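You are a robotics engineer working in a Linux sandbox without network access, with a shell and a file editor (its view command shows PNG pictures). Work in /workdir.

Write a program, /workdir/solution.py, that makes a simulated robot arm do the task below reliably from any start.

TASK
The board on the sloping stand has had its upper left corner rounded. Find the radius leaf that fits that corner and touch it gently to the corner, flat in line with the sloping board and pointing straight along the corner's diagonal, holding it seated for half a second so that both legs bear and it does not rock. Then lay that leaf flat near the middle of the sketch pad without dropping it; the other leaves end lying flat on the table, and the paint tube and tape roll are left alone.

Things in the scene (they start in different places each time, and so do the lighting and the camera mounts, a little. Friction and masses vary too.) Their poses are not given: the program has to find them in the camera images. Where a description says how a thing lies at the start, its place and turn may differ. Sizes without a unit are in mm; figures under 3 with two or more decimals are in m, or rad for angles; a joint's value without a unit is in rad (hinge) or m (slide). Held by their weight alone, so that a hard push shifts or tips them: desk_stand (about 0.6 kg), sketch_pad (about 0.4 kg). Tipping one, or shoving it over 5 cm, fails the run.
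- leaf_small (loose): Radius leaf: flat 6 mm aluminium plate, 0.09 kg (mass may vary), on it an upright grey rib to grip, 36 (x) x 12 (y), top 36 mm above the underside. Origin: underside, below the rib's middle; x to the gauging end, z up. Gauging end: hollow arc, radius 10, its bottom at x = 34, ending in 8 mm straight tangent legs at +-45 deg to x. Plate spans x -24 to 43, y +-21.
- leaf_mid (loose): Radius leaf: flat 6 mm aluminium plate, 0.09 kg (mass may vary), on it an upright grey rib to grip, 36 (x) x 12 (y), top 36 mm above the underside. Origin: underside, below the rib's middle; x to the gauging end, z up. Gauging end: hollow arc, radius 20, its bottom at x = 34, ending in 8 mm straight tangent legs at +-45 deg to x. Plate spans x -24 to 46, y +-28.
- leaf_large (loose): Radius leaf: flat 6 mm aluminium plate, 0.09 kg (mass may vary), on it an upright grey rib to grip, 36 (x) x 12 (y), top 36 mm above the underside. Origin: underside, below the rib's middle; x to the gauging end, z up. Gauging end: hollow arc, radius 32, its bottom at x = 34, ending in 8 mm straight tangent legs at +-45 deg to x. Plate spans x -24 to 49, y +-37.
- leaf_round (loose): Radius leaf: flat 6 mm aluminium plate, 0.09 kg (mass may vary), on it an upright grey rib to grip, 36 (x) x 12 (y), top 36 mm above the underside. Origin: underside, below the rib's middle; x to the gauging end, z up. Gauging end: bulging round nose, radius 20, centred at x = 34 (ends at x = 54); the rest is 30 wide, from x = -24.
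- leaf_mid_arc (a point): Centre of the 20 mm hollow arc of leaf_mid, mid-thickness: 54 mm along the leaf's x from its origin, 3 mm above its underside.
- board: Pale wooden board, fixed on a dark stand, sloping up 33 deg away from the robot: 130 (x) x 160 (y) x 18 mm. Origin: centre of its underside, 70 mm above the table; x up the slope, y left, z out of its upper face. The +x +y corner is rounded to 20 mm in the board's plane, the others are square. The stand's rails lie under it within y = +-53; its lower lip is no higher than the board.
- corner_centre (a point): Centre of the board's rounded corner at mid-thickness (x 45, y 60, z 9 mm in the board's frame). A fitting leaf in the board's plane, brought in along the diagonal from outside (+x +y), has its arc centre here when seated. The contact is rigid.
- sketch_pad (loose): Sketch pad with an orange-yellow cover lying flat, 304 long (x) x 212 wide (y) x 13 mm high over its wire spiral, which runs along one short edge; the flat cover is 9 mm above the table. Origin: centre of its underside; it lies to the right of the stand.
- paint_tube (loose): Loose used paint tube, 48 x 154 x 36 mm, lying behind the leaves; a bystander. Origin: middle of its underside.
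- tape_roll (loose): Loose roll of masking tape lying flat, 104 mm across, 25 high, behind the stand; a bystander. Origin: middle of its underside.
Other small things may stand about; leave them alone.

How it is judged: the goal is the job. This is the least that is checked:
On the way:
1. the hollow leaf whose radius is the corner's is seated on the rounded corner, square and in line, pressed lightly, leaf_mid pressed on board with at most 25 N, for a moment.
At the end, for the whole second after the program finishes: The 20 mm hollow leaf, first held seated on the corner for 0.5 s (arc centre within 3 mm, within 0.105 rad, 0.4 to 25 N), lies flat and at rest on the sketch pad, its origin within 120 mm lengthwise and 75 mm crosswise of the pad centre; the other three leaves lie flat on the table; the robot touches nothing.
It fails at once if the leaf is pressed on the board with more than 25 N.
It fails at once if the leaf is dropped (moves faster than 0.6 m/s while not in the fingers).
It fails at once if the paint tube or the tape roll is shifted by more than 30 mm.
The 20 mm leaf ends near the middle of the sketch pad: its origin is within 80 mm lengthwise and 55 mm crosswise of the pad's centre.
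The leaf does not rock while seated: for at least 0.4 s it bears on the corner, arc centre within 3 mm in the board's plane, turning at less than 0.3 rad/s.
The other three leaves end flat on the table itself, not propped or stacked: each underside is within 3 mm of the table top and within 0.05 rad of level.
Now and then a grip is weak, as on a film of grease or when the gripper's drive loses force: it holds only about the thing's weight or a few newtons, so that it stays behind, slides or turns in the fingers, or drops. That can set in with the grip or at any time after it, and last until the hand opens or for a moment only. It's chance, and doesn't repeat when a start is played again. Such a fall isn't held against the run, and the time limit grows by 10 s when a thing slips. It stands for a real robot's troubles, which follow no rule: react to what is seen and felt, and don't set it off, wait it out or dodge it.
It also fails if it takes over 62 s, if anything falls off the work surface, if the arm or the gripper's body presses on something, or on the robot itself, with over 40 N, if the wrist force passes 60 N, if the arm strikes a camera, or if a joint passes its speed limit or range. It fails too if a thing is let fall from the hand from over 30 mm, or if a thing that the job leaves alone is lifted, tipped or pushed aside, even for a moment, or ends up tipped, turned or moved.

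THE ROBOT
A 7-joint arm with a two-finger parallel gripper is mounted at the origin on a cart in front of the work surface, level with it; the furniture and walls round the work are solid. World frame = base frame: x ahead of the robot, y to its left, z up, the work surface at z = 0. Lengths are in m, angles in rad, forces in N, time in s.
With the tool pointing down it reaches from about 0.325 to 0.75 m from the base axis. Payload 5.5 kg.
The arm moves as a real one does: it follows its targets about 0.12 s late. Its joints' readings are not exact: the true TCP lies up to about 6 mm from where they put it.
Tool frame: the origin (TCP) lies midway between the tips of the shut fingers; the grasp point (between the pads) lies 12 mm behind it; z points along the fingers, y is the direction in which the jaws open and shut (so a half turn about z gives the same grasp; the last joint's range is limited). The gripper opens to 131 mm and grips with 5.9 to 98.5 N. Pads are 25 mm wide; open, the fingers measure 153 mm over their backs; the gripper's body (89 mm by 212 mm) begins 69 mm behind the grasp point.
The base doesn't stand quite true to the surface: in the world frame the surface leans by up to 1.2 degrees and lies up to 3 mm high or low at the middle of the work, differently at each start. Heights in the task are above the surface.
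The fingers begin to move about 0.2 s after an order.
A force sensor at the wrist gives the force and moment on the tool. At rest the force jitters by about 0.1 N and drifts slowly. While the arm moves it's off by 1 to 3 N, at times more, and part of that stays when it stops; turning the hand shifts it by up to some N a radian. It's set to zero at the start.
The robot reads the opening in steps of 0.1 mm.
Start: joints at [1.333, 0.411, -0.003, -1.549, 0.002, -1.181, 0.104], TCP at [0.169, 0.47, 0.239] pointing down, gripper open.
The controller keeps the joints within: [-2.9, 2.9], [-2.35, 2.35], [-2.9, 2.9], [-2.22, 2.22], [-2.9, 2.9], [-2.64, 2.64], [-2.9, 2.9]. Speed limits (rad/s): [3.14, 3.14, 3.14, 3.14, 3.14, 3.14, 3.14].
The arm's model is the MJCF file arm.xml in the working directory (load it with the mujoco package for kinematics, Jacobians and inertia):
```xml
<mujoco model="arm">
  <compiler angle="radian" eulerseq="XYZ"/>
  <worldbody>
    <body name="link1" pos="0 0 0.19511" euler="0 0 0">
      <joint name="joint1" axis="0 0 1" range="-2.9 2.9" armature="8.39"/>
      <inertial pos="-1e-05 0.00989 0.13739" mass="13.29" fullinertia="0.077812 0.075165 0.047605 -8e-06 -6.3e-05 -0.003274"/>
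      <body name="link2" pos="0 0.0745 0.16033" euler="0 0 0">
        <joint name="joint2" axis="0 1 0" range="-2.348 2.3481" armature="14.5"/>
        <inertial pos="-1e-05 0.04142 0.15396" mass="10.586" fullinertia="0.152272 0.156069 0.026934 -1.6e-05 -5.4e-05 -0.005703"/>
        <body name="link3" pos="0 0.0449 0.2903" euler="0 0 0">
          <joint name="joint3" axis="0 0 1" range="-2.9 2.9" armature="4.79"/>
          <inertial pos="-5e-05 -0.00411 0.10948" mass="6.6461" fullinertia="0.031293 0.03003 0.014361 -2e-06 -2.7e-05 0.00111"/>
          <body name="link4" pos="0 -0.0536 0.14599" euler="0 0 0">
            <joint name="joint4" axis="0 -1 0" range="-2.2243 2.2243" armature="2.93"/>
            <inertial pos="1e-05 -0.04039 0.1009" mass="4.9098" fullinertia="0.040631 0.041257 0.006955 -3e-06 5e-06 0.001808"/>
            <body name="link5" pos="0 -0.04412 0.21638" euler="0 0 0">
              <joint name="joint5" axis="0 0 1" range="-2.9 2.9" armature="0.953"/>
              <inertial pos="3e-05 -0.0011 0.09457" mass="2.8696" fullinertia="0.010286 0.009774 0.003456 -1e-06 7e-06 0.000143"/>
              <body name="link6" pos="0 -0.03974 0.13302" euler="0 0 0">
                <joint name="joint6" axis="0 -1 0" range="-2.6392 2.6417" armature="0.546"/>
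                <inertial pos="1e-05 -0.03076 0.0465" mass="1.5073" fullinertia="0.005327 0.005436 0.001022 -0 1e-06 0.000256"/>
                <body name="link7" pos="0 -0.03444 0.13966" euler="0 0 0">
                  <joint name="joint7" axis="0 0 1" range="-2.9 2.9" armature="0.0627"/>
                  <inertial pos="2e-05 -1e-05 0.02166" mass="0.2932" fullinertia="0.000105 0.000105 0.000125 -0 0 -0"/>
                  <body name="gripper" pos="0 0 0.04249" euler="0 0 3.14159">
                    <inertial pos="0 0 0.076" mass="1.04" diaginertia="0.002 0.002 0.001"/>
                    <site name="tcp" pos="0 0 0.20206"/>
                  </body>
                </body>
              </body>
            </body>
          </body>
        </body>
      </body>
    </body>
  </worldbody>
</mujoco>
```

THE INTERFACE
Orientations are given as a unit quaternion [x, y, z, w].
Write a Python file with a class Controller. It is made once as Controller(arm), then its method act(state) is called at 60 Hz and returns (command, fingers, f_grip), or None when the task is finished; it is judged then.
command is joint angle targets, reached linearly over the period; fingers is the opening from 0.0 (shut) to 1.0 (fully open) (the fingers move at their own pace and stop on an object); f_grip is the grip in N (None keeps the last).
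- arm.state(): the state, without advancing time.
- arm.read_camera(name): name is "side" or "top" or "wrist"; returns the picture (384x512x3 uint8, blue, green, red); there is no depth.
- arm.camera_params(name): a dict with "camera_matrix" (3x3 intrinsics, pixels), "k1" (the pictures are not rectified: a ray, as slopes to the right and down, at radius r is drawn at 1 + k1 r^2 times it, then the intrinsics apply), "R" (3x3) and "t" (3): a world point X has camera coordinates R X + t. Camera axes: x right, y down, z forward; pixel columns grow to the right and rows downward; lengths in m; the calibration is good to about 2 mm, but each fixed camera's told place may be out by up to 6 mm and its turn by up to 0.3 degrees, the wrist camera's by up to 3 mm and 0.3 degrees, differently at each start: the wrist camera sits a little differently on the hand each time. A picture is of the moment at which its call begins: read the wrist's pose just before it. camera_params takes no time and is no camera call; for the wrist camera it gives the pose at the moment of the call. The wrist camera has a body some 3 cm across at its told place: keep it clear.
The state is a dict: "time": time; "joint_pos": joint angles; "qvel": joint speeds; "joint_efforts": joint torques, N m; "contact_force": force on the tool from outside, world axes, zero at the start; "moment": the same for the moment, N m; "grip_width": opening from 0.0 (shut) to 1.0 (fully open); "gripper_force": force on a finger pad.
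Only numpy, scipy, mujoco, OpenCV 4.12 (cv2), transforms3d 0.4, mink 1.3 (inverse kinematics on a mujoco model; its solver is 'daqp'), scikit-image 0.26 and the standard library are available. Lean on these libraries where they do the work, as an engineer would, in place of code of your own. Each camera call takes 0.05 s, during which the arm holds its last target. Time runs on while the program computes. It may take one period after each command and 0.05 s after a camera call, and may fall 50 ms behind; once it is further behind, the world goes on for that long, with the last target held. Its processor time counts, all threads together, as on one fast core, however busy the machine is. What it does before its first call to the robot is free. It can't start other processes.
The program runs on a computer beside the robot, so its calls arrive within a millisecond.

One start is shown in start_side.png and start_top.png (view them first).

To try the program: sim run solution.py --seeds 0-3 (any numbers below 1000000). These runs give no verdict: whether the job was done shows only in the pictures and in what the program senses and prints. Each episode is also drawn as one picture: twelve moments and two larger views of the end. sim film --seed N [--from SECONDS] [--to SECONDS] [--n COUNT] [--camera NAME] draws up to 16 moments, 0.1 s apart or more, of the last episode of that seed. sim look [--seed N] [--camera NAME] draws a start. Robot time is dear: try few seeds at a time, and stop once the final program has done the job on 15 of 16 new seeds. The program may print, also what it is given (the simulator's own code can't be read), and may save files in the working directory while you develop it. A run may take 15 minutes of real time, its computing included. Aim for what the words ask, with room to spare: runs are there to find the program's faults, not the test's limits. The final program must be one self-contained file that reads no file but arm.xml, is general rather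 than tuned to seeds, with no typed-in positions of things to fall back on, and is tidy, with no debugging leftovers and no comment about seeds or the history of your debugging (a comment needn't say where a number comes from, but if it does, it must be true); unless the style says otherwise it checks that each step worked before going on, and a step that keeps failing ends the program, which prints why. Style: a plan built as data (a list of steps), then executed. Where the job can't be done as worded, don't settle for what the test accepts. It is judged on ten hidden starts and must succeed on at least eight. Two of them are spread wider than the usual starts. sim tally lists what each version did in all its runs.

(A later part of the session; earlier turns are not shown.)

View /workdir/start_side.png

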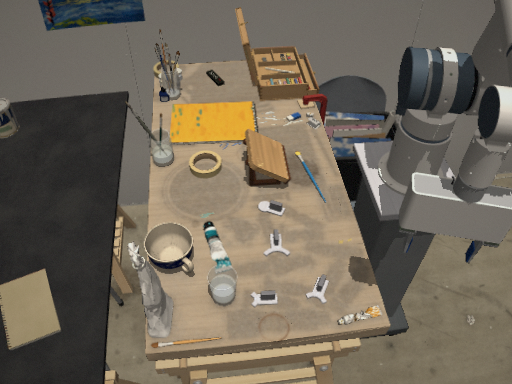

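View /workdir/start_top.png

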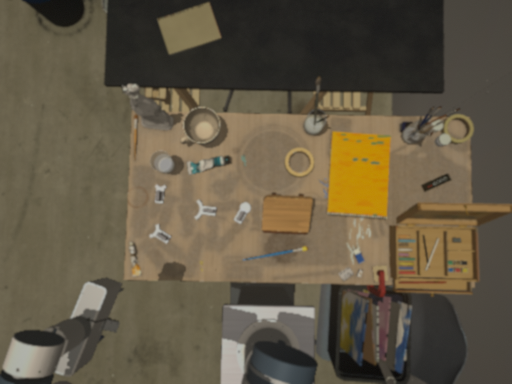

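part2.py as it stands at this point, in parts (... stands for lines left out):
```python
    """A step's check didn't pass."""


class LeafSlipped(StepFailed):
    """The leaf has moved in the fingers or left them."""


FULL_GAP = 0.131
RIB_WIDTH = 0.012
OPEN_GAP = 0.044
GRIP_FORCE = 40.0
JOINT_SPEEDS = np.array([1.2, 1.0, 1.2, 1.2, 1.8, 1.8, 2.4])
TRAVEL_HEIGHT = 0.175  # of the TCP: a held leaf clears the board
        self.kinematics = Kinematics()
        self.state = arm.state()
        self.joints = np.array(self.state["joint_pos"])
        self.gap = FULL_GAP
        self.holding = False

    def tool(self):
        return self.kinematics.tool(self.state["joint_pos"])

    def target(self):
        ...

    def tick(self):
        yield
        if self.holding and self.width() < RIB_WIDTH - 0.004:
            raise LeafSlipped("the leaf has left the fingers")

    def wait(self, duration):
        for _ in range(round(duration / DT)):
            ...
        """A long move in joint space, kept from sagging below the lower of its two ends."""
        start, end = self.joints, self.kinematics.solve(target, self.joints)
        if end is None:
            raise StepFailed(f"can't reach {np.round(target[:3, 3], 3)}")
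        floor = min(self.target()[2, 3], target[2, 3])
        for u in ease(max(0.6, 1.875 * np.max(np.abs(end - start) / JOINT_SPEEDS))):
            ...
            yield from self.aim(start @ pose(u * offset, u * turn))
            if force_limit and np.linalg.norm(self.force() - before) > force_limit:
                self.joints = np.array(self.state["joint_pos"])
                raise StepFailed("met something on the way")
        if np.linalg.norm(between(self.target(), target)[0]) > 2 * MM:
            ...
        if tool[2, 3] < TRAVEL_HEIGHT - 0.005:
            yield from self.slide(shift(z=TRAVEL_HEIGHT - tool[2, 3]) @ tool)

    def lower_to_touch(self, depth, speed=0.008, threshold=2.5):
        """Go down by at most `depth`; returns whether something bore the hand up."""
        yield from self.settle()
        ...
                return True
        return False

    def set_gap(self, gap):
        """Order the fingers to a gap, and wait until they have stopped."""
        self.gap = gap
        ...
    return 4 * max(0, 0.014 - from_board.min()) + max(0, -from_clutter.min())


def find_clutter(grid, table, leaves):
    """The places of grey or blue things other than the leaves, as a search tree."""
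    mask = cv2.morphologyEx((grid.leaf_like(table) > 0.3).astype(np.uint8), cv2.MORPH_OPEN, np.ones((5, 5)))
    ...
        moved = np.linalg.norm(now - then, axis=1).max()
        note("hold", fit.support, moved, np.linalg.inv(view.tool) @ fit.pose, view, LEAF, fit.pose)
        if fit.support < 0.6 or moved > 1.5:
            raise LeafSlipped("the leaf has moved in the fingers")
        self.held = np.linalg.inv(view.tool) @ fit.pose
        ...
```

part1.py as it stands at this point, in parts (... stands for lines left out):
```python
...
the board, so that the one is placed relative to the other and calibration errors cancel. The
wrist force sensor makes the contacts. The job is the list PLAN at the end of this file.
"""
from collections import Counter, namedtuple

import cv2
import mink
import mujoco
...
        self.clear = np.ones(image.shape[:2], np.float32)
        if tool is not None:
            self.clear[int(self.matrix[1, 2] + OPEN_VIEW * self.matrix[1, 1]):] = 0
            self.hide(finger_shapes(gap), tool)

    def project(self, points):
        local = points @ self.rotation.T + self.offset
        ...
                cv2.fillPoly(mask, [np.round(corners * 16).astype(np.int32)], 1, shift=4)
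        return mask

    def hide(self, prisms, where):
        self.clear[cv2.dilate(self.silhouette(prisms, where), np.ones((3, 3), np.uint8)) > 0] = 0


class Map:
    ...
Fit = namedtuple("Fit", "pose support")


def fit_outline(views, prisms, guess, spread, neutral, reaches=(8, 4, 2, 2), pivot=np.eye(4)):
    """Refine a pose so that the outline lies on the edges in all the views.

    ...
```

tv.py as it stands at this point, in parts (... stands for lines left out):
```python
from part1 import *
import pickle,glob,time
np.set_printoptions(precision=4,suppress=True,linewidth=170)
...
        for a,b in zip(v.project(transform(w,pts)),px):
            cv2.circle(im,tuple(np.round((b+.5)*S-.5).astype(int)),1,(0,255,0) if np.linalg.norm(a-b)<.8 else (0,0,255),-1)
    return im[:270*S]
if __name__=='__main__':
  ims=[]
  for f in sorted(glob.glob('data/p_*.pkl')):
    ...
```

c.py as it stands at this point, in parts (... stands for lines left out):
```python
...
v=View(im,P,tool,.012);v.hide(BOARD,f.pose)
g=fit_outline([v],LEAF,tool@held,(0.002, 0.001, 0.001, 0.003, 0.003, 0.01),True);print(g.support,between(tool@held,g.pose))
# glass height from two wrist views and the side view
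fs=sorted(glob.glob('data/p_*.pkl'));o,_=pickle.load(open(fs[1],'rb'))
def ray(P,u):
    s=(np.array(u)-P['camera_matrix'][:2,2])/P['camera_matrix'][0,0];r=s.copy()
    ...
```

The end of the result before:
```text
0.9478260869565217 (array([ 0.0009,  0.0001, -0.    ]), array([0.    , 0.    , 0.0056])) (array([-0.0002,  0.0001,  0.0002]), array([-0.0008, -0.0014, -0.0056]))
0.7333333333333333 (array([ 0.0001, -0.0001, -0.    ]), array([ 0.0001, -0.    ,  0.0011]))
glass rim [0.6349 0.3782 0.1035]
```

```bash
cd /workdir; python - <<'E'
s=open('part2.py').read()
i=s.index('def find_clutter');head=s[:i]
a=head.index('    def lower_to_touch');b=head.index('    def set_gap')
head=head[:a]+'''    def lower_to_touch(self, depth, speed, threshold=2.5):
        """Go down by at most `depth`; returns whether something bore the hand up."""
        zero = yield from self.resting_force()
        start, pressed = self.target(), 0
        for gone in np.arange(0, depth, speed * DT):
            yield from self.aim(shift(z=-gone) @ start)
            pressed = pressed + 1 if (self.force() - zero)[2] > threshold else 0
            if pressed == 2:
                yield from self.aim(shift(z=self.tool()[2, 3] - start[2, 3]) @ start)
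                return True
        return False

'''+head[b:]
head=head.replace("GRIP_FORCE = 40.0","FIRM_GRIP, LIGHT_GRIP = 40.0, 6.0").replace("        self.gap = FULL_GAP\n","        self.gap, self.grip = FULL_GAP, FIRM_GRIP\n")
head=head.replace('''class LeafSlipped(StepFailed):
    """The leaf has moved in the fingers or left them."""


''','').replace("raise LeafSlipped(","raise StepFailed(")
head=head.replace('''        if self.holding and self.width() < RIB_WIDTH - 0.004:
''','''        if self.holding and self.width() < RIB_WIDTH - 0.004:
            self.holding, self.lost_at = False, self.tool()
''').replace("        self.holding = False\n\n    def tool","        self.holding = False\n        self.lost_at = None  # where the hand was when the leaf left it\n\n    def tool")
tail='''def find_clutter(grid, table):
    """The places of grey things too broad to be a leaf or the paint tube, as a search tree."""
    disc = cv2.getStructuringElement(cv2.MORPH_ELLIPSE, (2 * round(0.024 / grid.cell) + 1,) * 2)
    broad = cv2.morphologyEx((grid.leaf_like(table) > 0.15).astype(np.uint8), cv2.MORPH_OPEN, disc)
    return cKDTree(grid.points[broad > 0][:, :2])


# ---------------------------------------------------------------- the job

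WORK_CENTRE, WORK_HALF_SIZE = (0.53, 0.0), (0.27, 0.58)  # the region that the arm can work in
CAMERA_AHEAD = 0.045  # how far the wrist camera's open view is centred ahead of the TCP
STANDOFF = 0.012  # from the corner, where the leaf is lined up
PRESS = 1.7  # N on the corner: light enough for the loose stand
SEATED_TIME = 1.0

# How far a guess may be out: three shifts and three turns.
ROUGH_BOARD = (0.008, 0.008, 0.008, 0.012, 0.012, 0.05)
BOARD_FROM_ABOVE = (0.006, 0.006, 0.006, 0.008, 0.008, 0.02)
BOARD_IN_PLANE = (0.002, 0.002, 0.0002, 0.001, 0.001, 0.01)
ROUGH_LEAF = (0.005, 0.005, 0.006, 0.01, 0.01, 0.1)
LEAF_FROM_NEAR = (0.006, 0.006, 0.003, 0.005, 0.005, 0.03)
LEAF_JUST_GRIPPED = (0.002, 0.003, 0.001, 0.003, 0.003, 0.03)
LEAF_IN_HAND = (0.002, 0.001, 0.001, 0.003, 0.003, 0.01)


class Job:
    """The steps of the plan, and what has been found out so far."""

    def __init__(self, robot):
        self.robot = robot
        self.home = robot.target()
        self.board = self.pad = self.clutter = None
        self.bare_table = None  # points of the table with nothing on them
        self.table_warmth = None  # as the wrist camera sees it
        self.candidates = []  # points to look for the leaf at
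        self.leaf = None  # where it lies, or last lay
        self.first_place = None
        self.held = self.as_gripped = None  # the leaf in the tool's frame, now and at first
        self.gauged = False

    # ---- geometry

    def seated_leaf(self):
        return self.board @ CORNER @ np.linalg.inv(ARC_CENTRE)

    def tool_at_corner(self, back=0.0, up=0.0):
        return self.seated_leaf() @ shift(-back, 0, up) @ np.linalg.inv(self.held)

    def table_height(self):
        return self.board[2, 3] - BOARD_ON_STAND[2, 3]

    def surfaces_at(self, point):
        """Frames on the surfaces that a leaf seen near a point may be lying on."""
        on_pad = np.all(np.abs(transform(np.linalg.inv(self.pad), point)[:2]) < np.divide(PAD_SIZE, 2))
        surfaces = [shift(*point[:2], self.table_height() + on_pad * PAD_TOP)]
        if np.all(np.abs(transform(np.linalg.inv(self.board), (*point[:2], 0.085))[:2]) < (0.07, 0.09)):
            surfaces.append(self.board @ shift(z=BOARD[0].high))
        return surfaces

    def choose_grasp(self):
        """The plainest grasp that keeps the hand clear and lets the arm reach the corner."""
        options = []
        for height in (0.028, 0.033, 0.038):
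            for lean in np.radians([0, 10, -10, 20, -20, 30, -30]):
                grasp = grasp_in_leaf(height, lean)
                cost = crowding(self.leaf @ grasp, self.board, self.clutter) + 0.015 * abs(lean) + 0.5 * height
                options.append((cost, grasp))
        for cost, grasp in sorted(options, key=lambda option: option[0]):
            needed = [self.leaf @ grasp, self.above_leaf() @ grasp]
            if not self.gauged:
                needed += [self.seated_leaf() @ offset @ grasp for offset in (np.eye(4), shift(0.02, 0, 0.07))]
            if all(self.robot.kinematics.solve(tool, self.robot.joints) is not None for tool in needed):
                note("grasp", cost, crowding(self.leaf @ grasp, self.board, self.clutter)*1e3, grasp)
                return grasp
        raise StepFailed("no grasp of the leaf is within reach")

    def above_leaf(self):
        return self.leaf @ shift(z=max(0.06, 0.155 - self.leaf[2, 3]))

    # ---- looking

    def look_down_on(self, point, height):
        """Bring the wrist camera over a point and take a picture."""
        bearing = np.arctan2(point[1], point[0])
        radius = np.clip(np.hypot(*point[:2]) - CAMERA_AHEAD, 0.37, 0.68)
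        yield from self.robot.rise()
        yield from self.robot.travel(level((0, 0, height), bearing) @ shift(radius) @ FLIP)
        yield from self.robot.settle(2 * MM)
        return self.robot.look()

    def identify(self, view, point):
        """The pose of the wanted leaf if it lies flat near a point, else None."""
        for surface in self.surfaces_at(point):
            grid = Map(view, surface @ shift(z=LEAF[0].high), (0.10, 0.10), 0.0015)
            for sighting in match_leaves(grid, self.table_warmth)[:2]:
                fits = {name: fit_outline(view, shape, sighting.pose, ROUGH_LEAF) for name, shape in LEAVES.items()}
                fit = fits.pop(WANTED)
                note("leaf", fit.support, [f.support for f in fits.values()], fit.pose, view, LEAF, fit.pose)
                if fit.support > max(0.78, *(other.support for other in fits.values())):
                    return fit.pose
        return None

    def measure_board(self, view, guess, spread, reaches):
        fit = fit_outline(view, BOARD, guess, spread, reaches, pivot=CORNER)
        note("board", fit.support, 0, fit.pose @ CORNER, view, BOARD, fit.pose)
        if fit.support < 0.55:
            raise StepFailed("the board's outline doesn't fit the picture")
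        self.board = fit.pose

    def check_hold(self, view):
        """Measure the leaf in the fingers, and check that it still sits as it was gripped."""
        fit = fit_outline(view, LEAF, view.tool @ self.held, LEAF_IN_HAND)
        legs = transform(ARC_CENTRE, [(-0.01, -0.025, 0), (-0.01, 0.025, 0)])
        now, then = (view.project(transform(leaf, legs)) for leaf in (fit.pose, view.tool @ self.as_gripped))
        note("hold", fit.support, np.linalg.norm(now - then, axis=1).max(), np.linalg.inv(view.tool) @ fit.pose, view, LEAF, fit.pose)
        if fit.support < 0.45 or np.linalg.norm(now - then, axis=1).max() > 1.5:
            raise StepFailed("the leaf has moved in the fingers")
        self.held = np.linalg.inv(view.tool) @ fit.pose

    def past_leaf(self, view):
        return view.without(LEAF, view.tool @ self.held)

    # ---- the steps

    def survey(self):
        """Find the board, the pad and the leaves roughly, with the top camera."""
        robot = self.robot
        if np.linalg.norm(between(robot.target(), self.home)[0]) > 0.01:
            yield from robot.rise()
            yield from robot.travel(self.home)
        view = robot.look("top")
        grid = Map(view, shift(*WORK_CENTRE, LEAF[0].high), WORK_HALF_SIZE, 0.003)
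        table = np.median(grid.warmth)
        self.bare_table = grid.points[np.abs(grid.warmth - table) < 0.03]
        self.clutter = find_clutter(grid, table)
        self.candidates = [sighting.pose[:3, 3] for sighting in match_leaves(grid, table)[:4]]
        if self.pad is None:
            self.pad = match_pad(grid, table)
        if self.board is None:
            self.board = match_board(Map(view, shift(*WORK_CENTRE, 0.078), WORK_HALF_SIZE, 0.004), table)
        if self.board is None or self.pad is None or not self.candidates:
            raise StepFailed("the top camera doesn't show the board, the pad and the leaves")

    def locate_board(self):
        self.robot.gap = OPEN_GAP
        view = yield from self.look_down_on(self.board[:3, 3] - (0.02, 0, 0), 0.23)
        pixels = view.project(self.bare_table[::7])[None]
        self.table_warmth = np.median(sample(view.warmth, pixels)[sample(view.clear, pixels) > 0.99])
        guess = match_board(Map(view, shift(*self.board[:2, 3], 0.078), (0.12, 0.13), 0.002), self.table_warmth)
        if guess is None:
            raise StepFailed("the wrist camera doesn't show the board")
        self.measure_board(view, guess, ROUGH_BOARD, (10, 5, 3, 2))

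    def find_leaf(self):
        """Look at each candidate in turn until one has the outline of the leaf that fits."""
        for point in self.candidates:
            view = yield from self.look_down_on(point, TRAVEL_HEIGHT)
            leaf = self.identify(view, point)
            if leaf is not None:
                self.leaf = leaf
                return
        raise StepFailed("the leaf that fits isn't to be seen lying flat")

    def grip_leaf(self):
        robot, grasp = self.robot, self.choose_grasp()
        self.candidates = [self.leaf[:3, 3]]
        yield from robot.travel(self.above_leaf() @ grasp)
        yield from robot.slide(self.leaf @ shift(z=0.045) @ grasp, force_limit=12)
        yield from robot.settle()
        fit = fit_outline(v:=robot.look(), LEAF, self.leaf, LEAF_FROM_NEAR, (12, 6, 3, 2))
        note("near", fit.support, 0, fit.pose, v, LEAF, fit.pose)
        if fit.support < 0.7:
            raise StepFailed("the leaf isn't where it was seen")
        yield from robot.slide(fit.pose @ grasp, speed=0.06, force_limit=10)
        yield from robot.settle()
        robot.grip = FIRM_GRIP
        yield from robot.set_gap(0.0)
        if abs(robot.width() - RIB_WIDTH) > 0.003:
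            raise StepFailed(f"the fingers closed on {robot.width() / MM:.1f} mm, not on the rib")
        view = robot.look()
        fit = fit_outline(view, LEAF, fit.pose, LEAF_JUST_GRIPPED)
        note("gripped", fit.support, robot.state['gripper_force'], np.linalg.inv(view.tool) @ fit.pose, view, LEAF, fit.pose)
        if fit.support < 0.6:
            raise StepFailed("the leaf isn't square in the fingers")
        self.leaf = fit.pose
        self.held = self.as_gripped = np.linalg.inv(view.tool) @ fit.pose
        if self.first_place is None:
            self.first_place = fit.pose
        robot.holding = True

    def lift_leaf(self):
        robot = self.robot
        yield from robot.slide(shift(z=0.02) @ robot.target(), speed=0.04)
        yield from robot.wait(0.15)
        self.check_hold(robot.look())
        yield from robot.rise()

    def line_up(self):
        """Bring the leaf into the board's plane just off the corner.

        From above, three sides of the board give its distance; from beside it, the corner is sharpest.
        """
        robot = self.robot
        yield from robot.travel(self.tool_at_corner(back=-0.02, up=0.07))
        yield from robot.settle()
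        view = robot.look()
        self.check_hold(view)
        self.measure_board(self.past_leaf(view), self.board, BOARD_FROM_ABOVE, (12, 6, 3, 2))
        yield from robot.slide(self.tool_at_corner(back=STANDOFF, up=0.03), speed=0.08)
        yield from robot.slide(self.tool_at_corner(back=STANDOFF), speed=0.05, force_limit=8)
        yield from robot.settle(0.3 * MM)
        view = robot.look()
        self.check_hold(view)
        self.measure_board(self.past_leaf(view), self.board, BOARD_IN_PLANE, (4, 2, 2))

    def press_on_corner(self, start):
        """Creep in from `start`, then give way sideways until both legs bear, and hold that."""
        robot = self.robot
        zero = yield from robot.resting_force(0.3)
        seated, tool_in_leaf = self.seated_leaf(), np.linalg.inv(self.held)
        offset, force = np.array([-start, 0.0]), np.zeros(2)
        touched, steady = False, 0.0
        for i in range(round(8 / DT)):
            force += 0.3 * ((seated[:3, :3].T @ (robot.force() - zero))[:2] - force)
            press, sideways = -force[0], force[1]
            touched = touched or press > 0.7
            steady = steady + DT if 0.6 * PRESS < press < 2.5 * PRESS and abs(sideways) < 0.4 * press else 0.0
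            if i%12==0 and touched: TRACE.append('%.2f/%.2f:%.1f/%.1f'%(*offset*1e3,press,sideways))
            if steady >= SEATED_TIME:
                return
            speed = (0.6 * MM * (PRESS - press), 0.6 * MM * sideways) if touched else (1.6 * MM, 0)
            offset += np.clip(speed, -1.6 * MM, 1.6 * MM) * DT
            if offset[0] > 0.004:
                raise StepFailed("the leaf didn't meet the corner")
            yield from robot.aim(seated @ shift(*offset) @ tool_in_leaf)
        raise StepFailed("the leaf didn't come to bear evenly on the corner")

    def seat_leaf(self):
        robot, start = self.robot, 0.003
        yield from robot.slide(self.tool_at_corner(back=start), speed=0.02)
        yield from robot.settle(0.3 * MM)
        yield from self.press_on_corner(start)
        view = robot.look()
        self.measure_board(self.past_leaf(view), self.board, BOARD_IN_PLANE, (4, 2, 2))
        self.check_hold(view.without(BOARD, self.board))
        gap, skew = between(self.board @ CORNER, view.tool @ self.held @ ARC_CENTRE)
        print('    SEAT', ' '.join(TRACE), gap*1e3, skew*1e3); TRACE.clear()
        if np.linalg.norm(gap[:2]) > 1.2 * MM or np.linalg.norm(skew) > 0.04:
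            raise StepFailed("the camera doesn't show the leaf seated")
        self.gauged = True

    def leave_corner(self):
        """Back the hand off the corner along the diagonal, then up, if that is where it is."""
        robot = self.robot
        if self.held is None:
            return
        offset = between(self.seated_leaf(), robot.target() @ self.held)[0]
        if np.linalg.norm(offset) < 0.03:
            yield from robot.slide(self.tool_at_corner(back=0.016, up=offset[2]), speed=0.03)
            yield from dev_after(self)
            yield from robot.slide(self.tool_at_corner(back=0.016, up=0.07), speed=0.1)

    def set_down(self, place):
        """Lower the leaf by touch on to a place, and let go. It may hang askew in the fingers."""
        robot = self.robot
        tool = place @ np.linalg.inv(self.held)
        if np.linalg.norm(robot.target()[:2, 3] - tool[:2, 3]) > 0.01:
            yield from robot.rise()
            yield from robot.travel(shift(z=0.16) @ tool)
        height = min(0.045, robot.target()[2, 3] - tool[2, 3])
        yield from robot.slide(shift(z=height) @ tool)
        yield from robot.settle(1.5 * MM)
        try:
            self.check_hold(robot.look())
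            square = True
        except StepFailed:
            square = False
        if square and height > 0.014:
            height = 0.014
            yield from robot.slide(shift(z=height) @ tool, speed=0.06, force_limit=8)
            yield from robot.settle(1.5 * MM)
        if not (yield from robot.lower_to_touch(height + 0.025, speed=0.009 if square else 0.014)):
            raise StepFailed("the leaf didn't meet the surface")
        if not square:  # a light grip lets the surface turn the leaf flat
            robot.grip = LIGHT_GRIP
            yield from robot.wait(0.2)
            yield from robot.lower_to_touch(0.015, speed=0.012, threshold=4.0)
        note('laid',0,place[2,3]*1e3,robot.tool()@self.held)
        robot.holding = False
        self.candidates = [place[:3, 3]]
        yield from robot.set_gap(OPEN_GAP)

    def lay_on_pad(self):
        """Lay the leaf across the pad's middle, so that the hand's length stays over the pad."""
        across = min((heading(self.pad) + turn for turn in (-np.pi / 2, np.pi / 2)), key=np.sin)
        yield from self.set_down(level((*self.pad[:2, 3], self.table_height() + PAD_TOP), across))

    def check_on_pad(self):
        robot = self.robot
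        yield from robot.slide(shift(z=0.09) @ robot.target(), speed=0.11)
        yield from robot.settle(2 * MM)
        leaf = self.identify(robot.look(), self.pad[:3, 3])
        if leaf is None or np.linalg.norm(leaf[:2, 3] - self.pad[:2, 3]) > 0.03:
            raise StepFailed("the leaf isn't lying flat near the middle of the pad")

    def free_hand(self):
        """After a failure: put the leaf down if it's still held, and note where to look for it."""
        robot = self.robot
        yield from self.leave_corner()
        if robot.holding:
            yield from self.lay_on_pad() if self.gauged else self.set_down(self.first_place)
        elif robot.lost_at is not None:
            self.candidates, robot.lost_at = [robot.lost_at[:3, 3]], None
        yield from robot.set_gap(OPEN_GAP)


# ---------------------------------------------------------------- the plan

# `recovery`: the steps to do after a failure, before the plan is taken up again at `resume`.
Step = namedtuple("Step", "name action recovery resume gauging", defaults=((), None, False))

SURVEY = Step("survey the table", Job.survey)
FREE_HAND = Step("free the hand", Job.free_hand)
GRIP_AFRESH = dict(recovery=(FREE_HAND,), resume="find the leaf")

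PLAN = [
    SURVEY,
    Step("locate the board", Job.locate_board),
    Step("find the leaf", Job.find_leaf, recovery=(SURVEY,)),
    Step("grip the leaf", Job.grip_leaf, **GRIP_AFRESH),
    Step("lift the leaf", Job.lift_leaf, **GRIP_AFRESH),
    Step("line up with the corner", Job.line_up, gauging=True, **GRIP_AFRESH),
    Step("seat the leaf", Job.seat_leaf, gauging=True, **GRIP_AFRESH),
    Step("leave the corner", Job.leave_corner, **GRIP_AFRESH),
    Step("lay the leaf on the pad", Job.lay_on_pad, **GRIP_AFRESH),
    Step("check the leaf on the pad", Job.check_on_pad, **GRIP_AFRESH),
]
MOST_TRIES = 3


def execute(plan, job):
    """Do the steps in order, recovering from failures until one step has failed too often."""
    names = [step.name for step in plan]
    pending, failures = list(plan), Counter()
    while pending:
        step = pending.pop(0)
        if step.gauging and job.gauged:
            continue
        print('%.1f'%job.robot.state['time'],step.name)
        try:
            yield from step.action(job)
        except StepFailed as failure:
            failures[step.name] += 1
            print(f"{job.robot.state['time']:.1f} s: '{step.name}' failed: {failure}")
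            if failures[step.name] == MOST_TRIES:
                print(f"Stopping: '{step.name}' has failed {MOST_TRIES} times.")
                return
            rest = plan[names.index(step.resume):] if step.resume else [step, *pending]
            pending = [*step.recovery, *rest]
    print("Done: the leaf was seated on the corner and lies on the pad.")


class Controller:
    def __init__(self, arm):
        self.robot = Robot(arm)
        self.running = execute(PLAN, Job(self.robot))

    def act(self, state):
        self.robot.state = state
        try:
            next(self.running)
        except StopIteration:
            return None
        return self.robot.joints, self.robot.gap / FULL_GAP, self.robot.grip
'''
p=open('part1.py').read()
p=p.replace('''            self.hide(finger_shapes(gap), tool)
''','''            self.clear = self.without(finger_shapes(gap), tool).clear
''').replace('''    def hide(self, prisms, where):
        self.clear[cv2.dilate(self.silhouette(prisms, where), np.ones((3, 3), np.uint8)) > 0] = 0
''','''    def without(self, prisms, where):
        """This view with a thing masked out."""
        view = copy(self)
        view.clear = self.clear * (cv2.dilate(self.silhouette(prisms, where), np.ones((3, 3))) == 0)
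        return view
''').replace("from collections import Counter, namedtuple\n","from collections import Counter, namedtuple\nfrom copy import copy\n")
p=p[:p.index('def fit_outline')]+'''def fit_outline(view, prisms, guess, spread, reaches=(8, 4, 2, 2), pivot=np.eye(4)):
    """Refine a pose so that the outline lies on the picture's edges, searching ever more narrowly.

    `spread` is how far the guess may be out, as three shifts and three turns in the frame `pivot`
    of the thing. `support` is the share of the visible outline that ends up on an edge.
    """
    spread = np.append(spread, 0.3)  # the last unknown is an all-round swelling, in pixels
    before, after = guess @ pivot, np.linalg.inv(pivot)

    def placed(x):
        return before @ pose(x[:3] * spread[:3], x[3:6] * spread[3:6]) @ after

    def misses(x):
        return np.sum((view.project(transform(placed(x), points)) - pixels) * normals, axis=1) + x[6] * spread[6]

    def residuals(x, scale):
        miss = misses(x) / scale
        return np.append(np.sign(miss) * np.sqrt(np.log1p(miss ** 2)), 1.5 * x)  # Cauchy loss, and the prior

    x = np.zeros(7)
    for reach in reaches:
        points, pixels, normals, searched = find_edges(view, prisms, placed(x), reach, neutral=prisms is not BOARD)
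        if len(points) < 20:
            return Fit(guess, 0.0)
        x = least_squares(residuals, x, args=(reach / 4,), max_nfev=12, ftol=1e-4).x
    return Fit(placed(x), np.sum(np.abs(misses(x)) < 0.8) / searched)
'''
open('src.py','w').write(p+head+tail)
t=open('tv.py').read().replace('from part1','from src');open('tv.py','w').write(t[:t.index("if __name__")])
E
rm part1.py part2.py
cat >> devtail.py <<'E'
TRACE=[]
def dev_after(job):
    return
    yield
E
cat > touch.py <<'E'
def dev_after(job):
    r=job.robot
    if not job.gauged: return
    yield from r.settle(.3*MM)
    v=r.look();f=fit_outline(job.past_leaf(v),BOARD,job.board,BOARD_IN_PLANE,(4,2,2),CORNER);note('after',f.support,0,f.pose@CORNER)
    # true height of the leaf against the board: touch its legs on the top face
    yield from r.slide(job.tool_at_corner(back=.016,up=.02));yield from r.slide(job.tool_at_corner(back=-.006,up=.02));yield from r.slide(job.tool_at_corner(back=-.006,up=.016));yield from r.settle(.3*MM)
    z=yield from r.resting_force();n=job.board[:3,2]
    for up in np.arange(.016,.006,-.002*DT):
        yield from r.aim(job.tool_at_corner(back=-.006,up=up))
        if (r.force()-z)@n>.7: break
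    print('    TOUCH height error mm %.2f'%(between(job.seated_leaf(),r.tool()@job.held)[0][2]*1e3-12))
E
cat > tt.py <<'E'
from tv import *
o,_=pickle.load(open(sorted(glob.glob('data/p_*.pkl'))[0],'rb'));ims=[]
for f in sorted(glob.glob('tops/*.png')):
    v=View(cv2.imread(f),o[0]['P']);g=Map(v,shift(*WORK_CENTRE,.006),WORK_HALF_SIZE,.003);t=np.median(g.warmth)
    L=match_leaves(g,t);B=match_board(Map(v,shift(*WORK_CENTRE,.078),WORK_HALF_SIZE,.004),t);P=match_pad(g,t);C=find_clutter(g,t)
    im=cv2.imread(f)
    for p in v.project(np.c_[C.data,np.full(len(C.data),.006)]): im[int(p[1]),int(p[0]),2]=255
    for sh,w,c in((LEAF[0].face(.006),L[0].pose,(0,0,255)),(BOARD[0].face(.018),B,(255,0,0)),(np.c_[np.array(rectangle(-.152,.152,-.106,.106)),np.zeros(4)],P,(255,0,255))):
        if w is None: print('NONE');continue
        cv2.polylines(im,[v.project(transform(w,sh)).round().astype(np.int32)],True,c)
    print(f,'%.2f'%t,['%.2f/%.3f'%(l.score,l.lead) for l in L[:2]],B[:2,3])
    ims.append(im[80:310,110:440])
cv2.imwrite('m0.png',np.vstack([np.hstack(ims[i:i+5]) for i in range(0,40,5)]))
E
python tt.py; cat src.py devtail.py touch.py > dev.py; sim run dev.py --seeds 0-3
```

View /workdir/m0.png

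```text
tops/100.png 0.22 ['0.64/-0.024', '0.67/-0.059'] [ 0.538 -0.02 ]
tops/101.png 0.19 ['0.77/0.048', '0.73/-0.027'] [0.514 0.004]
tops/102.png 0.17 ['0.80/0.069', '0.72/-0.041'] [ 0.49 -0.06]
tops/103.png 0.17 ['0.81/0.060', '0.75/-0.047'] [ 0.466 -0.076]
tops/104.png 0.17 ['0.75/0.057', '0.71/-0.035'] [ 0.578 -0.008]
tops/105.png 0.18 ['0.72/0.034', '0.70/-0.028'] [0.538 0.004]
tops/106.png 0.18 ['0.76/0.057', '0.74/-0.049'] [0.466 0.02 ]
tops/107.png 0.19 ['0.72/0.039', '0.74/-0.024'] [0.406 0.004]
tops/108.png 0.18 ['0.68/0.007', '0.70/-0.029'] [0.414 0.024]
tops/109.png 0.18 ['0.62/-0.013', '0.67/-0.049'] [ 0.522 -0.12 ]
tops/110.png 0.20 ['0.75/0.049', '0.71/-0.044'] [0.454 0.032]
tops/111.png 0.23 ['0.73/0.045', '0.72/-0.048'] [ 0.41  -0.016]
tops/112.png 0.20 ['0.77/0.068', '0.75/-0.043'] [ 0.462 -0.08 ]
tops/113.png 0.16 ['0.80/0.064', '0.73/-0.037'] [ 0.53  -0.064]
tops/114.png 0.20 ['0.71/0.031', '0.69/-0.030'] [ 0.486 -0.084]
tops/115.png 0.17 ['0.74/0.044', '0.74/-0.058'] [ 0.53 -0.04]
tops/116.png 0.21 ['0.66/0.019', '0.62/-0.013'] [0.49 0.  ]
tops/117.png 0.18 ['0.75/0.058', '0.75/-0.034'] [0.47  0.012]
tops/118.png 0.18 ['0.79/0.058', '0.73/-0.054'] [ 0.534 -0.056]
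tops/119.png 0.16 ['0.72/0.038', '0.72/-0.013'] [0.558 0.012]
tops/120.png 0.17 ['0.72/0.030', '0.71/-0.019'] [ 0.474 -0.052]
tops/121.png 0.17 ['0.80/0.067', '0.71/-0.038'] [0.426 0.016]
tops/122.png 0.20 ['0.69/0.029', '0.61/-0.041'] [ 0.542 -0.044]
tops/123.png 0.20 ['0.76/0.065', '0.72/-0.036'] [0.466 0.036]
tops/124.png 0.20 ['0.67/0.021', '0.66/-0.057'] [ 0.538 -0.1  ]
tops/125.png 0.23 ['0.69/0.025', '0.69/-0.042'] [ 0.502 -0.088]
tops/126.png 0.20 ['0.78/0.053', '0.74/-0.052'] [0.53  0.036]
tops/127.png 0.16 ['0.77/0.078', '0.74/-0.048'] [ 0.446 -0.504]
tops/128.png 0.17 ['0.76/0.060', '0.72/-0.032'] [ 0.514 -0.004]
tops/129.png 0.20 ['0.76/0.056', '0.71/-0.041'] [ 0.558 -0.068]
tops/130.png 0.15 ['0.76/0.053', '0.75/-0.044'] [ 0.546 -0.048]
tops/131.png 0.21 ['0.79/0.049', '0.76/-0.046'] [ 0.522 -0.048]
tops/132.png 0.22 ['0.78/0.069', '0.71/-0.048'] [0.598 0.028]
tops/133.png 0.20 ['0.76/0.054', '0.66/-0.038'] [0.59  0.028]
tops/134.png 0.23 ['0.70/0.033', '0.72/-0.037'] [ 0.47  -0.116]
tops/135.png 0.25 ['0.77/0.068', '0.70/-0.059'] [ 0.53  -0.012]
tops/136.png 0.18 ['0.77/0.056', '0.73/-0.048'] [ 0.574 -0.044]
tops/137.png 0.20 ['0.68/0.020', '0.69/-0.031'] [ 0.45 -0.04]
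tops/138.png 0.19 ['0.75/0.051', '0.72/-0.042'] [ 0.482 -0.06 ]
tops/139.png 0.18 ['0.76/0.039', '0.74/-0.037'] [0.542 0.036]
seed 0: ran (33.82 s, 0.27 s of it while the program computed)
  peaks (forces smoothed over 0.04 s; joint_speed as a share of its limit): {'wrist_N': 6.48, 'joint_speed': 0.77}
  printed:
    0.0 survey the table
    0.0 locate the board
        board 0.985 0 [476.76  64.13 106.72] [  22.68   24.   -142.22]
    2.0 find the leaf
        leaf 1.000 [0.71 0.6  0.57] [470.26 311.9    6.75] [ -0.    -0.   148.46]
    3.1 grip the leaf
        grasp 0.014 0.0 [ 3. -0. 16.] [180.   0.   0.]
        near 0.993 0 [474.07 310.96   7.47] [ -0.04   0.   148.22]
        gripped 1.000 39.98 [-3.07 -0.09 15.98] [-179.99    0.02    0.16]
    7.3 lift the leaf
        hold 1.000 0.04 [-3.06 -0.08 15.92] [-179.99    0.03    0.12]
    8.9 line up with the corner
        hold 0.780 0.21 [-3.04  0.08 16.02] [-179.99    0.03   -0.09]
        board 0.955 0 [478.88  65.49 106.17] [  22.94   23.89 -141.96]
        hold 0.854 0.28 [-3.03  0.18 15.89] [-179.99    0.04    0.01]
        board 0.984 0 [478.64  66.17 105.96] [  22.96   23.87 -141.9 ]
    15.2 seat the leaf
        board 0.974 0 [478.45  65.88 105.87] [  23.03   23.8  -141.73]
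        hold 0.744 0.37 [-2.95  0.2  15.93] [-179.99    0.04   -0.14]
        SEAT 0.17/0.02:0.8/1.0 0.24/0.14:1.4/0.8 0.25/0.22:1.9/0.4 0.23/0.25:1.7/0.2 0.23/0.26:1.7/-0.1 0.24/0.25:1.7/-0.1 0.24/0.24:1.7/-0.1 [-0.19  0.18 -0.08] [ 0.07  0.37 -0.67]
    19.8 leave the corner
        after 0.960 0 [477.37  66.29 105.15] [  23.2    23.64 -141.31]
        TOUCH height error mm 0.98
    24.9 lay the leaf on the pad
        hold 1.000 0.32 [-3.02  0.17 15.69] [-179.99    0.04    0.03]
        laid 0.000 11.12 [ 567.91 -184.48   11.89] [  0.02  -0.04 -88.55]
    31.4 check the leaf on the pad
        leaf 0.938 [0.62 0.56 0.56] [ 569.16 -183.66   10.08] [  0.08   0.11 -88.42]
    Done: the leaf was seated on the corner and lies on the pad.
    data/r_1799217632556827694.pkl
seed 1: ran (33.37 s, 0.23 s of it while the program computed)
  peaks (forces smoothed over 0.04 s; joint_speed as a share of its limit): {'wrist_N': 6.65, 'joint_speed': 0.76}
  printed:
    0.0 survey the table
    0.0 locate the board
        board 0.649 0 [565.33  56.29 104.15] [  24.51   22.46 -120.61]
    2.2 find the leaf
        leaf 1.000 [0.7  0.61 0.57] [333.06 340.6    4.53] [  0.05  -0.04 176.32]
    3.8 grip the leaf
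        grasp 0.014 0.0 [ 3. -0. 16.] [180.   0.   0.]
        near 0.971 0 [338.13 336.32   4.47] [  0.06  -0.11 176.03]
        gripped 1.000 39.89 [-3.06 -2.69 15.74] [-179.99    0.01    0.21]
    8.8 lift the leaf
        hold 1.000 0.08 [-3.08 -2.74 15.67] [-179.99    0.02    0.27]
    10.5 line up with the corner
        hold 1.000 0.26 [-3.09 -2.64 15.29] [-179.99    0.02    0.24]
        board 0.992 0 [564.1   52.79 103.16] [  24.28   22.72 -120.86]
        hold 0.927 0.17 [-3.01 -2.6  15.47] [-179.98    0.02    0.19]
        board 0.984 0 [563.52  52.77 102.79] [  24.28   22.73 -120.88]
    16.5 seat the leaf
        board 0.965 0 [563.77  52.67 102.94] [  24.28   22.73 -120.88]
        hold 1.000 0.18 [-3.04 -2.6  15.53] [-179.98    0.02    0.22]
        SEAT 0.75/0.01:1.2/0.3 0.76/0.03:2.0/0.1 0.70/0.02:2.3/-0.1 0.62/0.02:2.3/0.0 0.54/0.03:2.4/0.0 [ 0.28 -0.19 -0.09] [ 0.37  0.8  -0.44]
    21.2 leave the corner
        after 0.992 0 [562.54  53.09 102.21] [  24.49   22.5  -120.32]
        TOUCH height error mm 3.45
    25.5 lay the leaf on the pad
        hold 1.000 0.37 [-3.13 -2.63 15.33] [-179.98    0.02    0.3 ]
        laid 0.000 9.71 [ 556.88 -273.27   12.16] [ -0.02  -0.06 -90.08]
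    30.9 check the leaf on the pad
        leaf 0.975 [0.66 0.55 0.58] [ 557.6  -272.05    8.27] [  0.01   0.31 -89.5 ]
    Done: the leaf was seated on the corner and lies on the pad.
    data/r_1799217634923619295.pkl
seed 2: ran (31.53 s, 0.25 s of it while the program computed)
  peaks (forces smoothed over 0.04 s; joint_speed as a share of its limit): {'wrist_N': 6.9, 'joint_speed': 0.75}
  printed:
    0.0 survey the table
    0.0 locate the board
        board 1.000 0 [507.61  86.62 100.85] [  24.13   23.53 -140.46]
    2.0 find the leaf
        leaf 1.000 [0.67 0.61 0.57] [375.6  418.16   3.98] [ -0.04  -0.03 -67.5 ]
    3.4 grip the leaf
        grasp 0.014 0.0 [ 3. -0. 16.] [180.   0.   0.]
        near 1.000 0 [376.03 422.64   4.77] [ -0.01  -0.   -67.23]
        gripped 1.000 39.99 [-3.05 -0.   16.29] [179.98  -0.01   0.09]
    7.4 lift the leaf
        hold 1.000 0.16 [-3.07 -0.04 16.48] [179.98  -0.02   0.22]
    9.1 line up with the corner
        hold 1.000 0.17 [-3.1  -0.07 16.14] [179.98  -0.01   0.18]
        board 0.992 0 [511.68  89.32 100.63] [  23.8    23.8  -140.82]
        hold 0.988 0.09 [-3.05 -0.09 16.42] [179.98  -0.02   0.16]
        board 0.977 0 [511.74  89.65 100.65] [  23.79   23.8  -140.83]
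    13.2 seat the leaf
        board 0.991 0 [511.78  89.38 100.7 ] [  23.81   23.79 -140.78]
        hold 0.881 0.15 [-3.04 -0.12 16.46] [179.97  -0.02   0.22]
        SEAT 0.75/0.04:1.1/0.8 0.79/0.13:1.6/0.6 0.77/0.19:2.0/0.3 0.75/0.21:1.8/0.0 0.73/0.21:1.9/-0.2 0.71/0.19:1.8/-0.2 0.69/0.17:1.9/-0.1 [ 0.43 -0.17 -0.1 ] [-0.12  0.52 -1.85]
    18.2 leave the corner
        after 0.984 0 [510.2   89.63  99.67] [  24.06   23.54 -140.17]
        TOUCH height error mm 3.56
    22.5 lay the leaf on the pad
        hold 1.000 0.14 [-3.14 -0.08 16.67] [179.97  -0.03   0.22]
        laid 0.000 6.14 [ 560.1  -202.05    5.38] [  0.03  -0.02 -94.16]
    29.1 check the leaf on the pad
        leaf 0.975 [0.62 0.54 0.52] [ 560.59 -201.8     3.57] [  0.01   0.43 -94.2 ]
    Done: the leaf was seated on the corner and lies on the pad.
    data/r_1799217627655875795.pkl
seed 3: ran (32.67 s, 0.23 s of it while the program computed)
  peaks (forces smoothed over 0.04 s; joint_speed as a share of its limit): {'wrist_N': 5.79, 'joint_speed': 0.76}
  printed:
    0.0 survey the table
    0.0 locate the board
        board 0.955 0 [598.49  82.55 100.87] [  25.65   22.25 -129.3 ]
    2.2 find the leaf
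        leaf 0.994 [0.69 0.61 0.57] [428.37 398.71  -1.21] [   0.08    0.02 -115.3 ]
    3.6 grip the leaf
        grasp 0.014 0.0 [ 3. -0. 16.] [180.   0.   0.]
        near 0.987 0 [430.49 398.31  -0.05] [   0.21    0.01 -115.25]
        gripped 0.988 39.99 [-2.55 -0.6  15.52] [180.     0.01  -0.15]
    8.3 lift the leaf
        hold 0.988 0.23 [-2.49 -0.71 15.3 ] [180.     0.     0.12]
    10.0 line up with the corner
        hold 0.988 0.12 [-2.51 -0.59 15.49] [-179.99   -0.01   -0.21]
        board 0.917 0 [599.37  81.64  99.82] [  25.69   22.78 -129.58]
        hold 0.939 0.31 [-2.46 -0.61 15.59] [-180.     -0.02    0.01]
        board 0.906 0 [598.68  81.81  99.37] [  25.74   22.73 -129.45]
    14.4 seat the leaf
        board 0.930 0 [598.4   81.07  99.18] [  25.78   22.69 -129.35]
        hold 1.000 0.22 [-2.48 -0.59 15.88] [-180.     -0.02   -0.14]
        SEAT 0.67/0.02:1.2/0.2 0.69/0.03:1.8/-0.0 0.65/0.03:2.3/-0.0 0.59/0.05:2.2/0.3 0.52/0.08:2.2/0.3 0.48/0.15:1.8/1.2 0.48/0.29:1.9/0.8 0.43/0.33:2.4/0.1 0.35/0.38:2.4/0.7 0.25/0.47:2.7/0.8 0.13/0.58:2.9/0.7 -0.02/0.64:2.8/0.3 [ 0.53 -0.07 -0.26] [-0.65 -1.72 -0.12]
    20.1 leave the corner
        after 0.960 0 [597.98  81.17  98.91] [  25.8    22.67 -129.3 ]
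        TOUCH height error mm 3.75
    24.3 lay the leaf on the pad
        hold 0.976 0.32 [-2.61 -0.72 15.52] [-180.     -0.01    0.15]
        laid 0.000 6.32 [ 543.65 -263.55    8.77] [  0.02  -0.03 -93.47]
    30.2 check the leaf on the pad
        leaf 0.938 [0.63 0.56 0.55] [ 544.73 -263.29    7.49] [  0.07   0.12 -93.21]
    Done: the leaf was seated on the corner and lies on the pad.
    data/r_1799217627058637540.pkl
seed 0 drawn, picture: /workdir/pics/film_12_0.png
seed 1 drawn, picture: /workdir/pics/film_12_1.png
seed 2 drawn, picture: /workdir/pics/film_12_2.png
seed 3 drawn, picture: /workdir/pics/film_12_3.png
4 run
```

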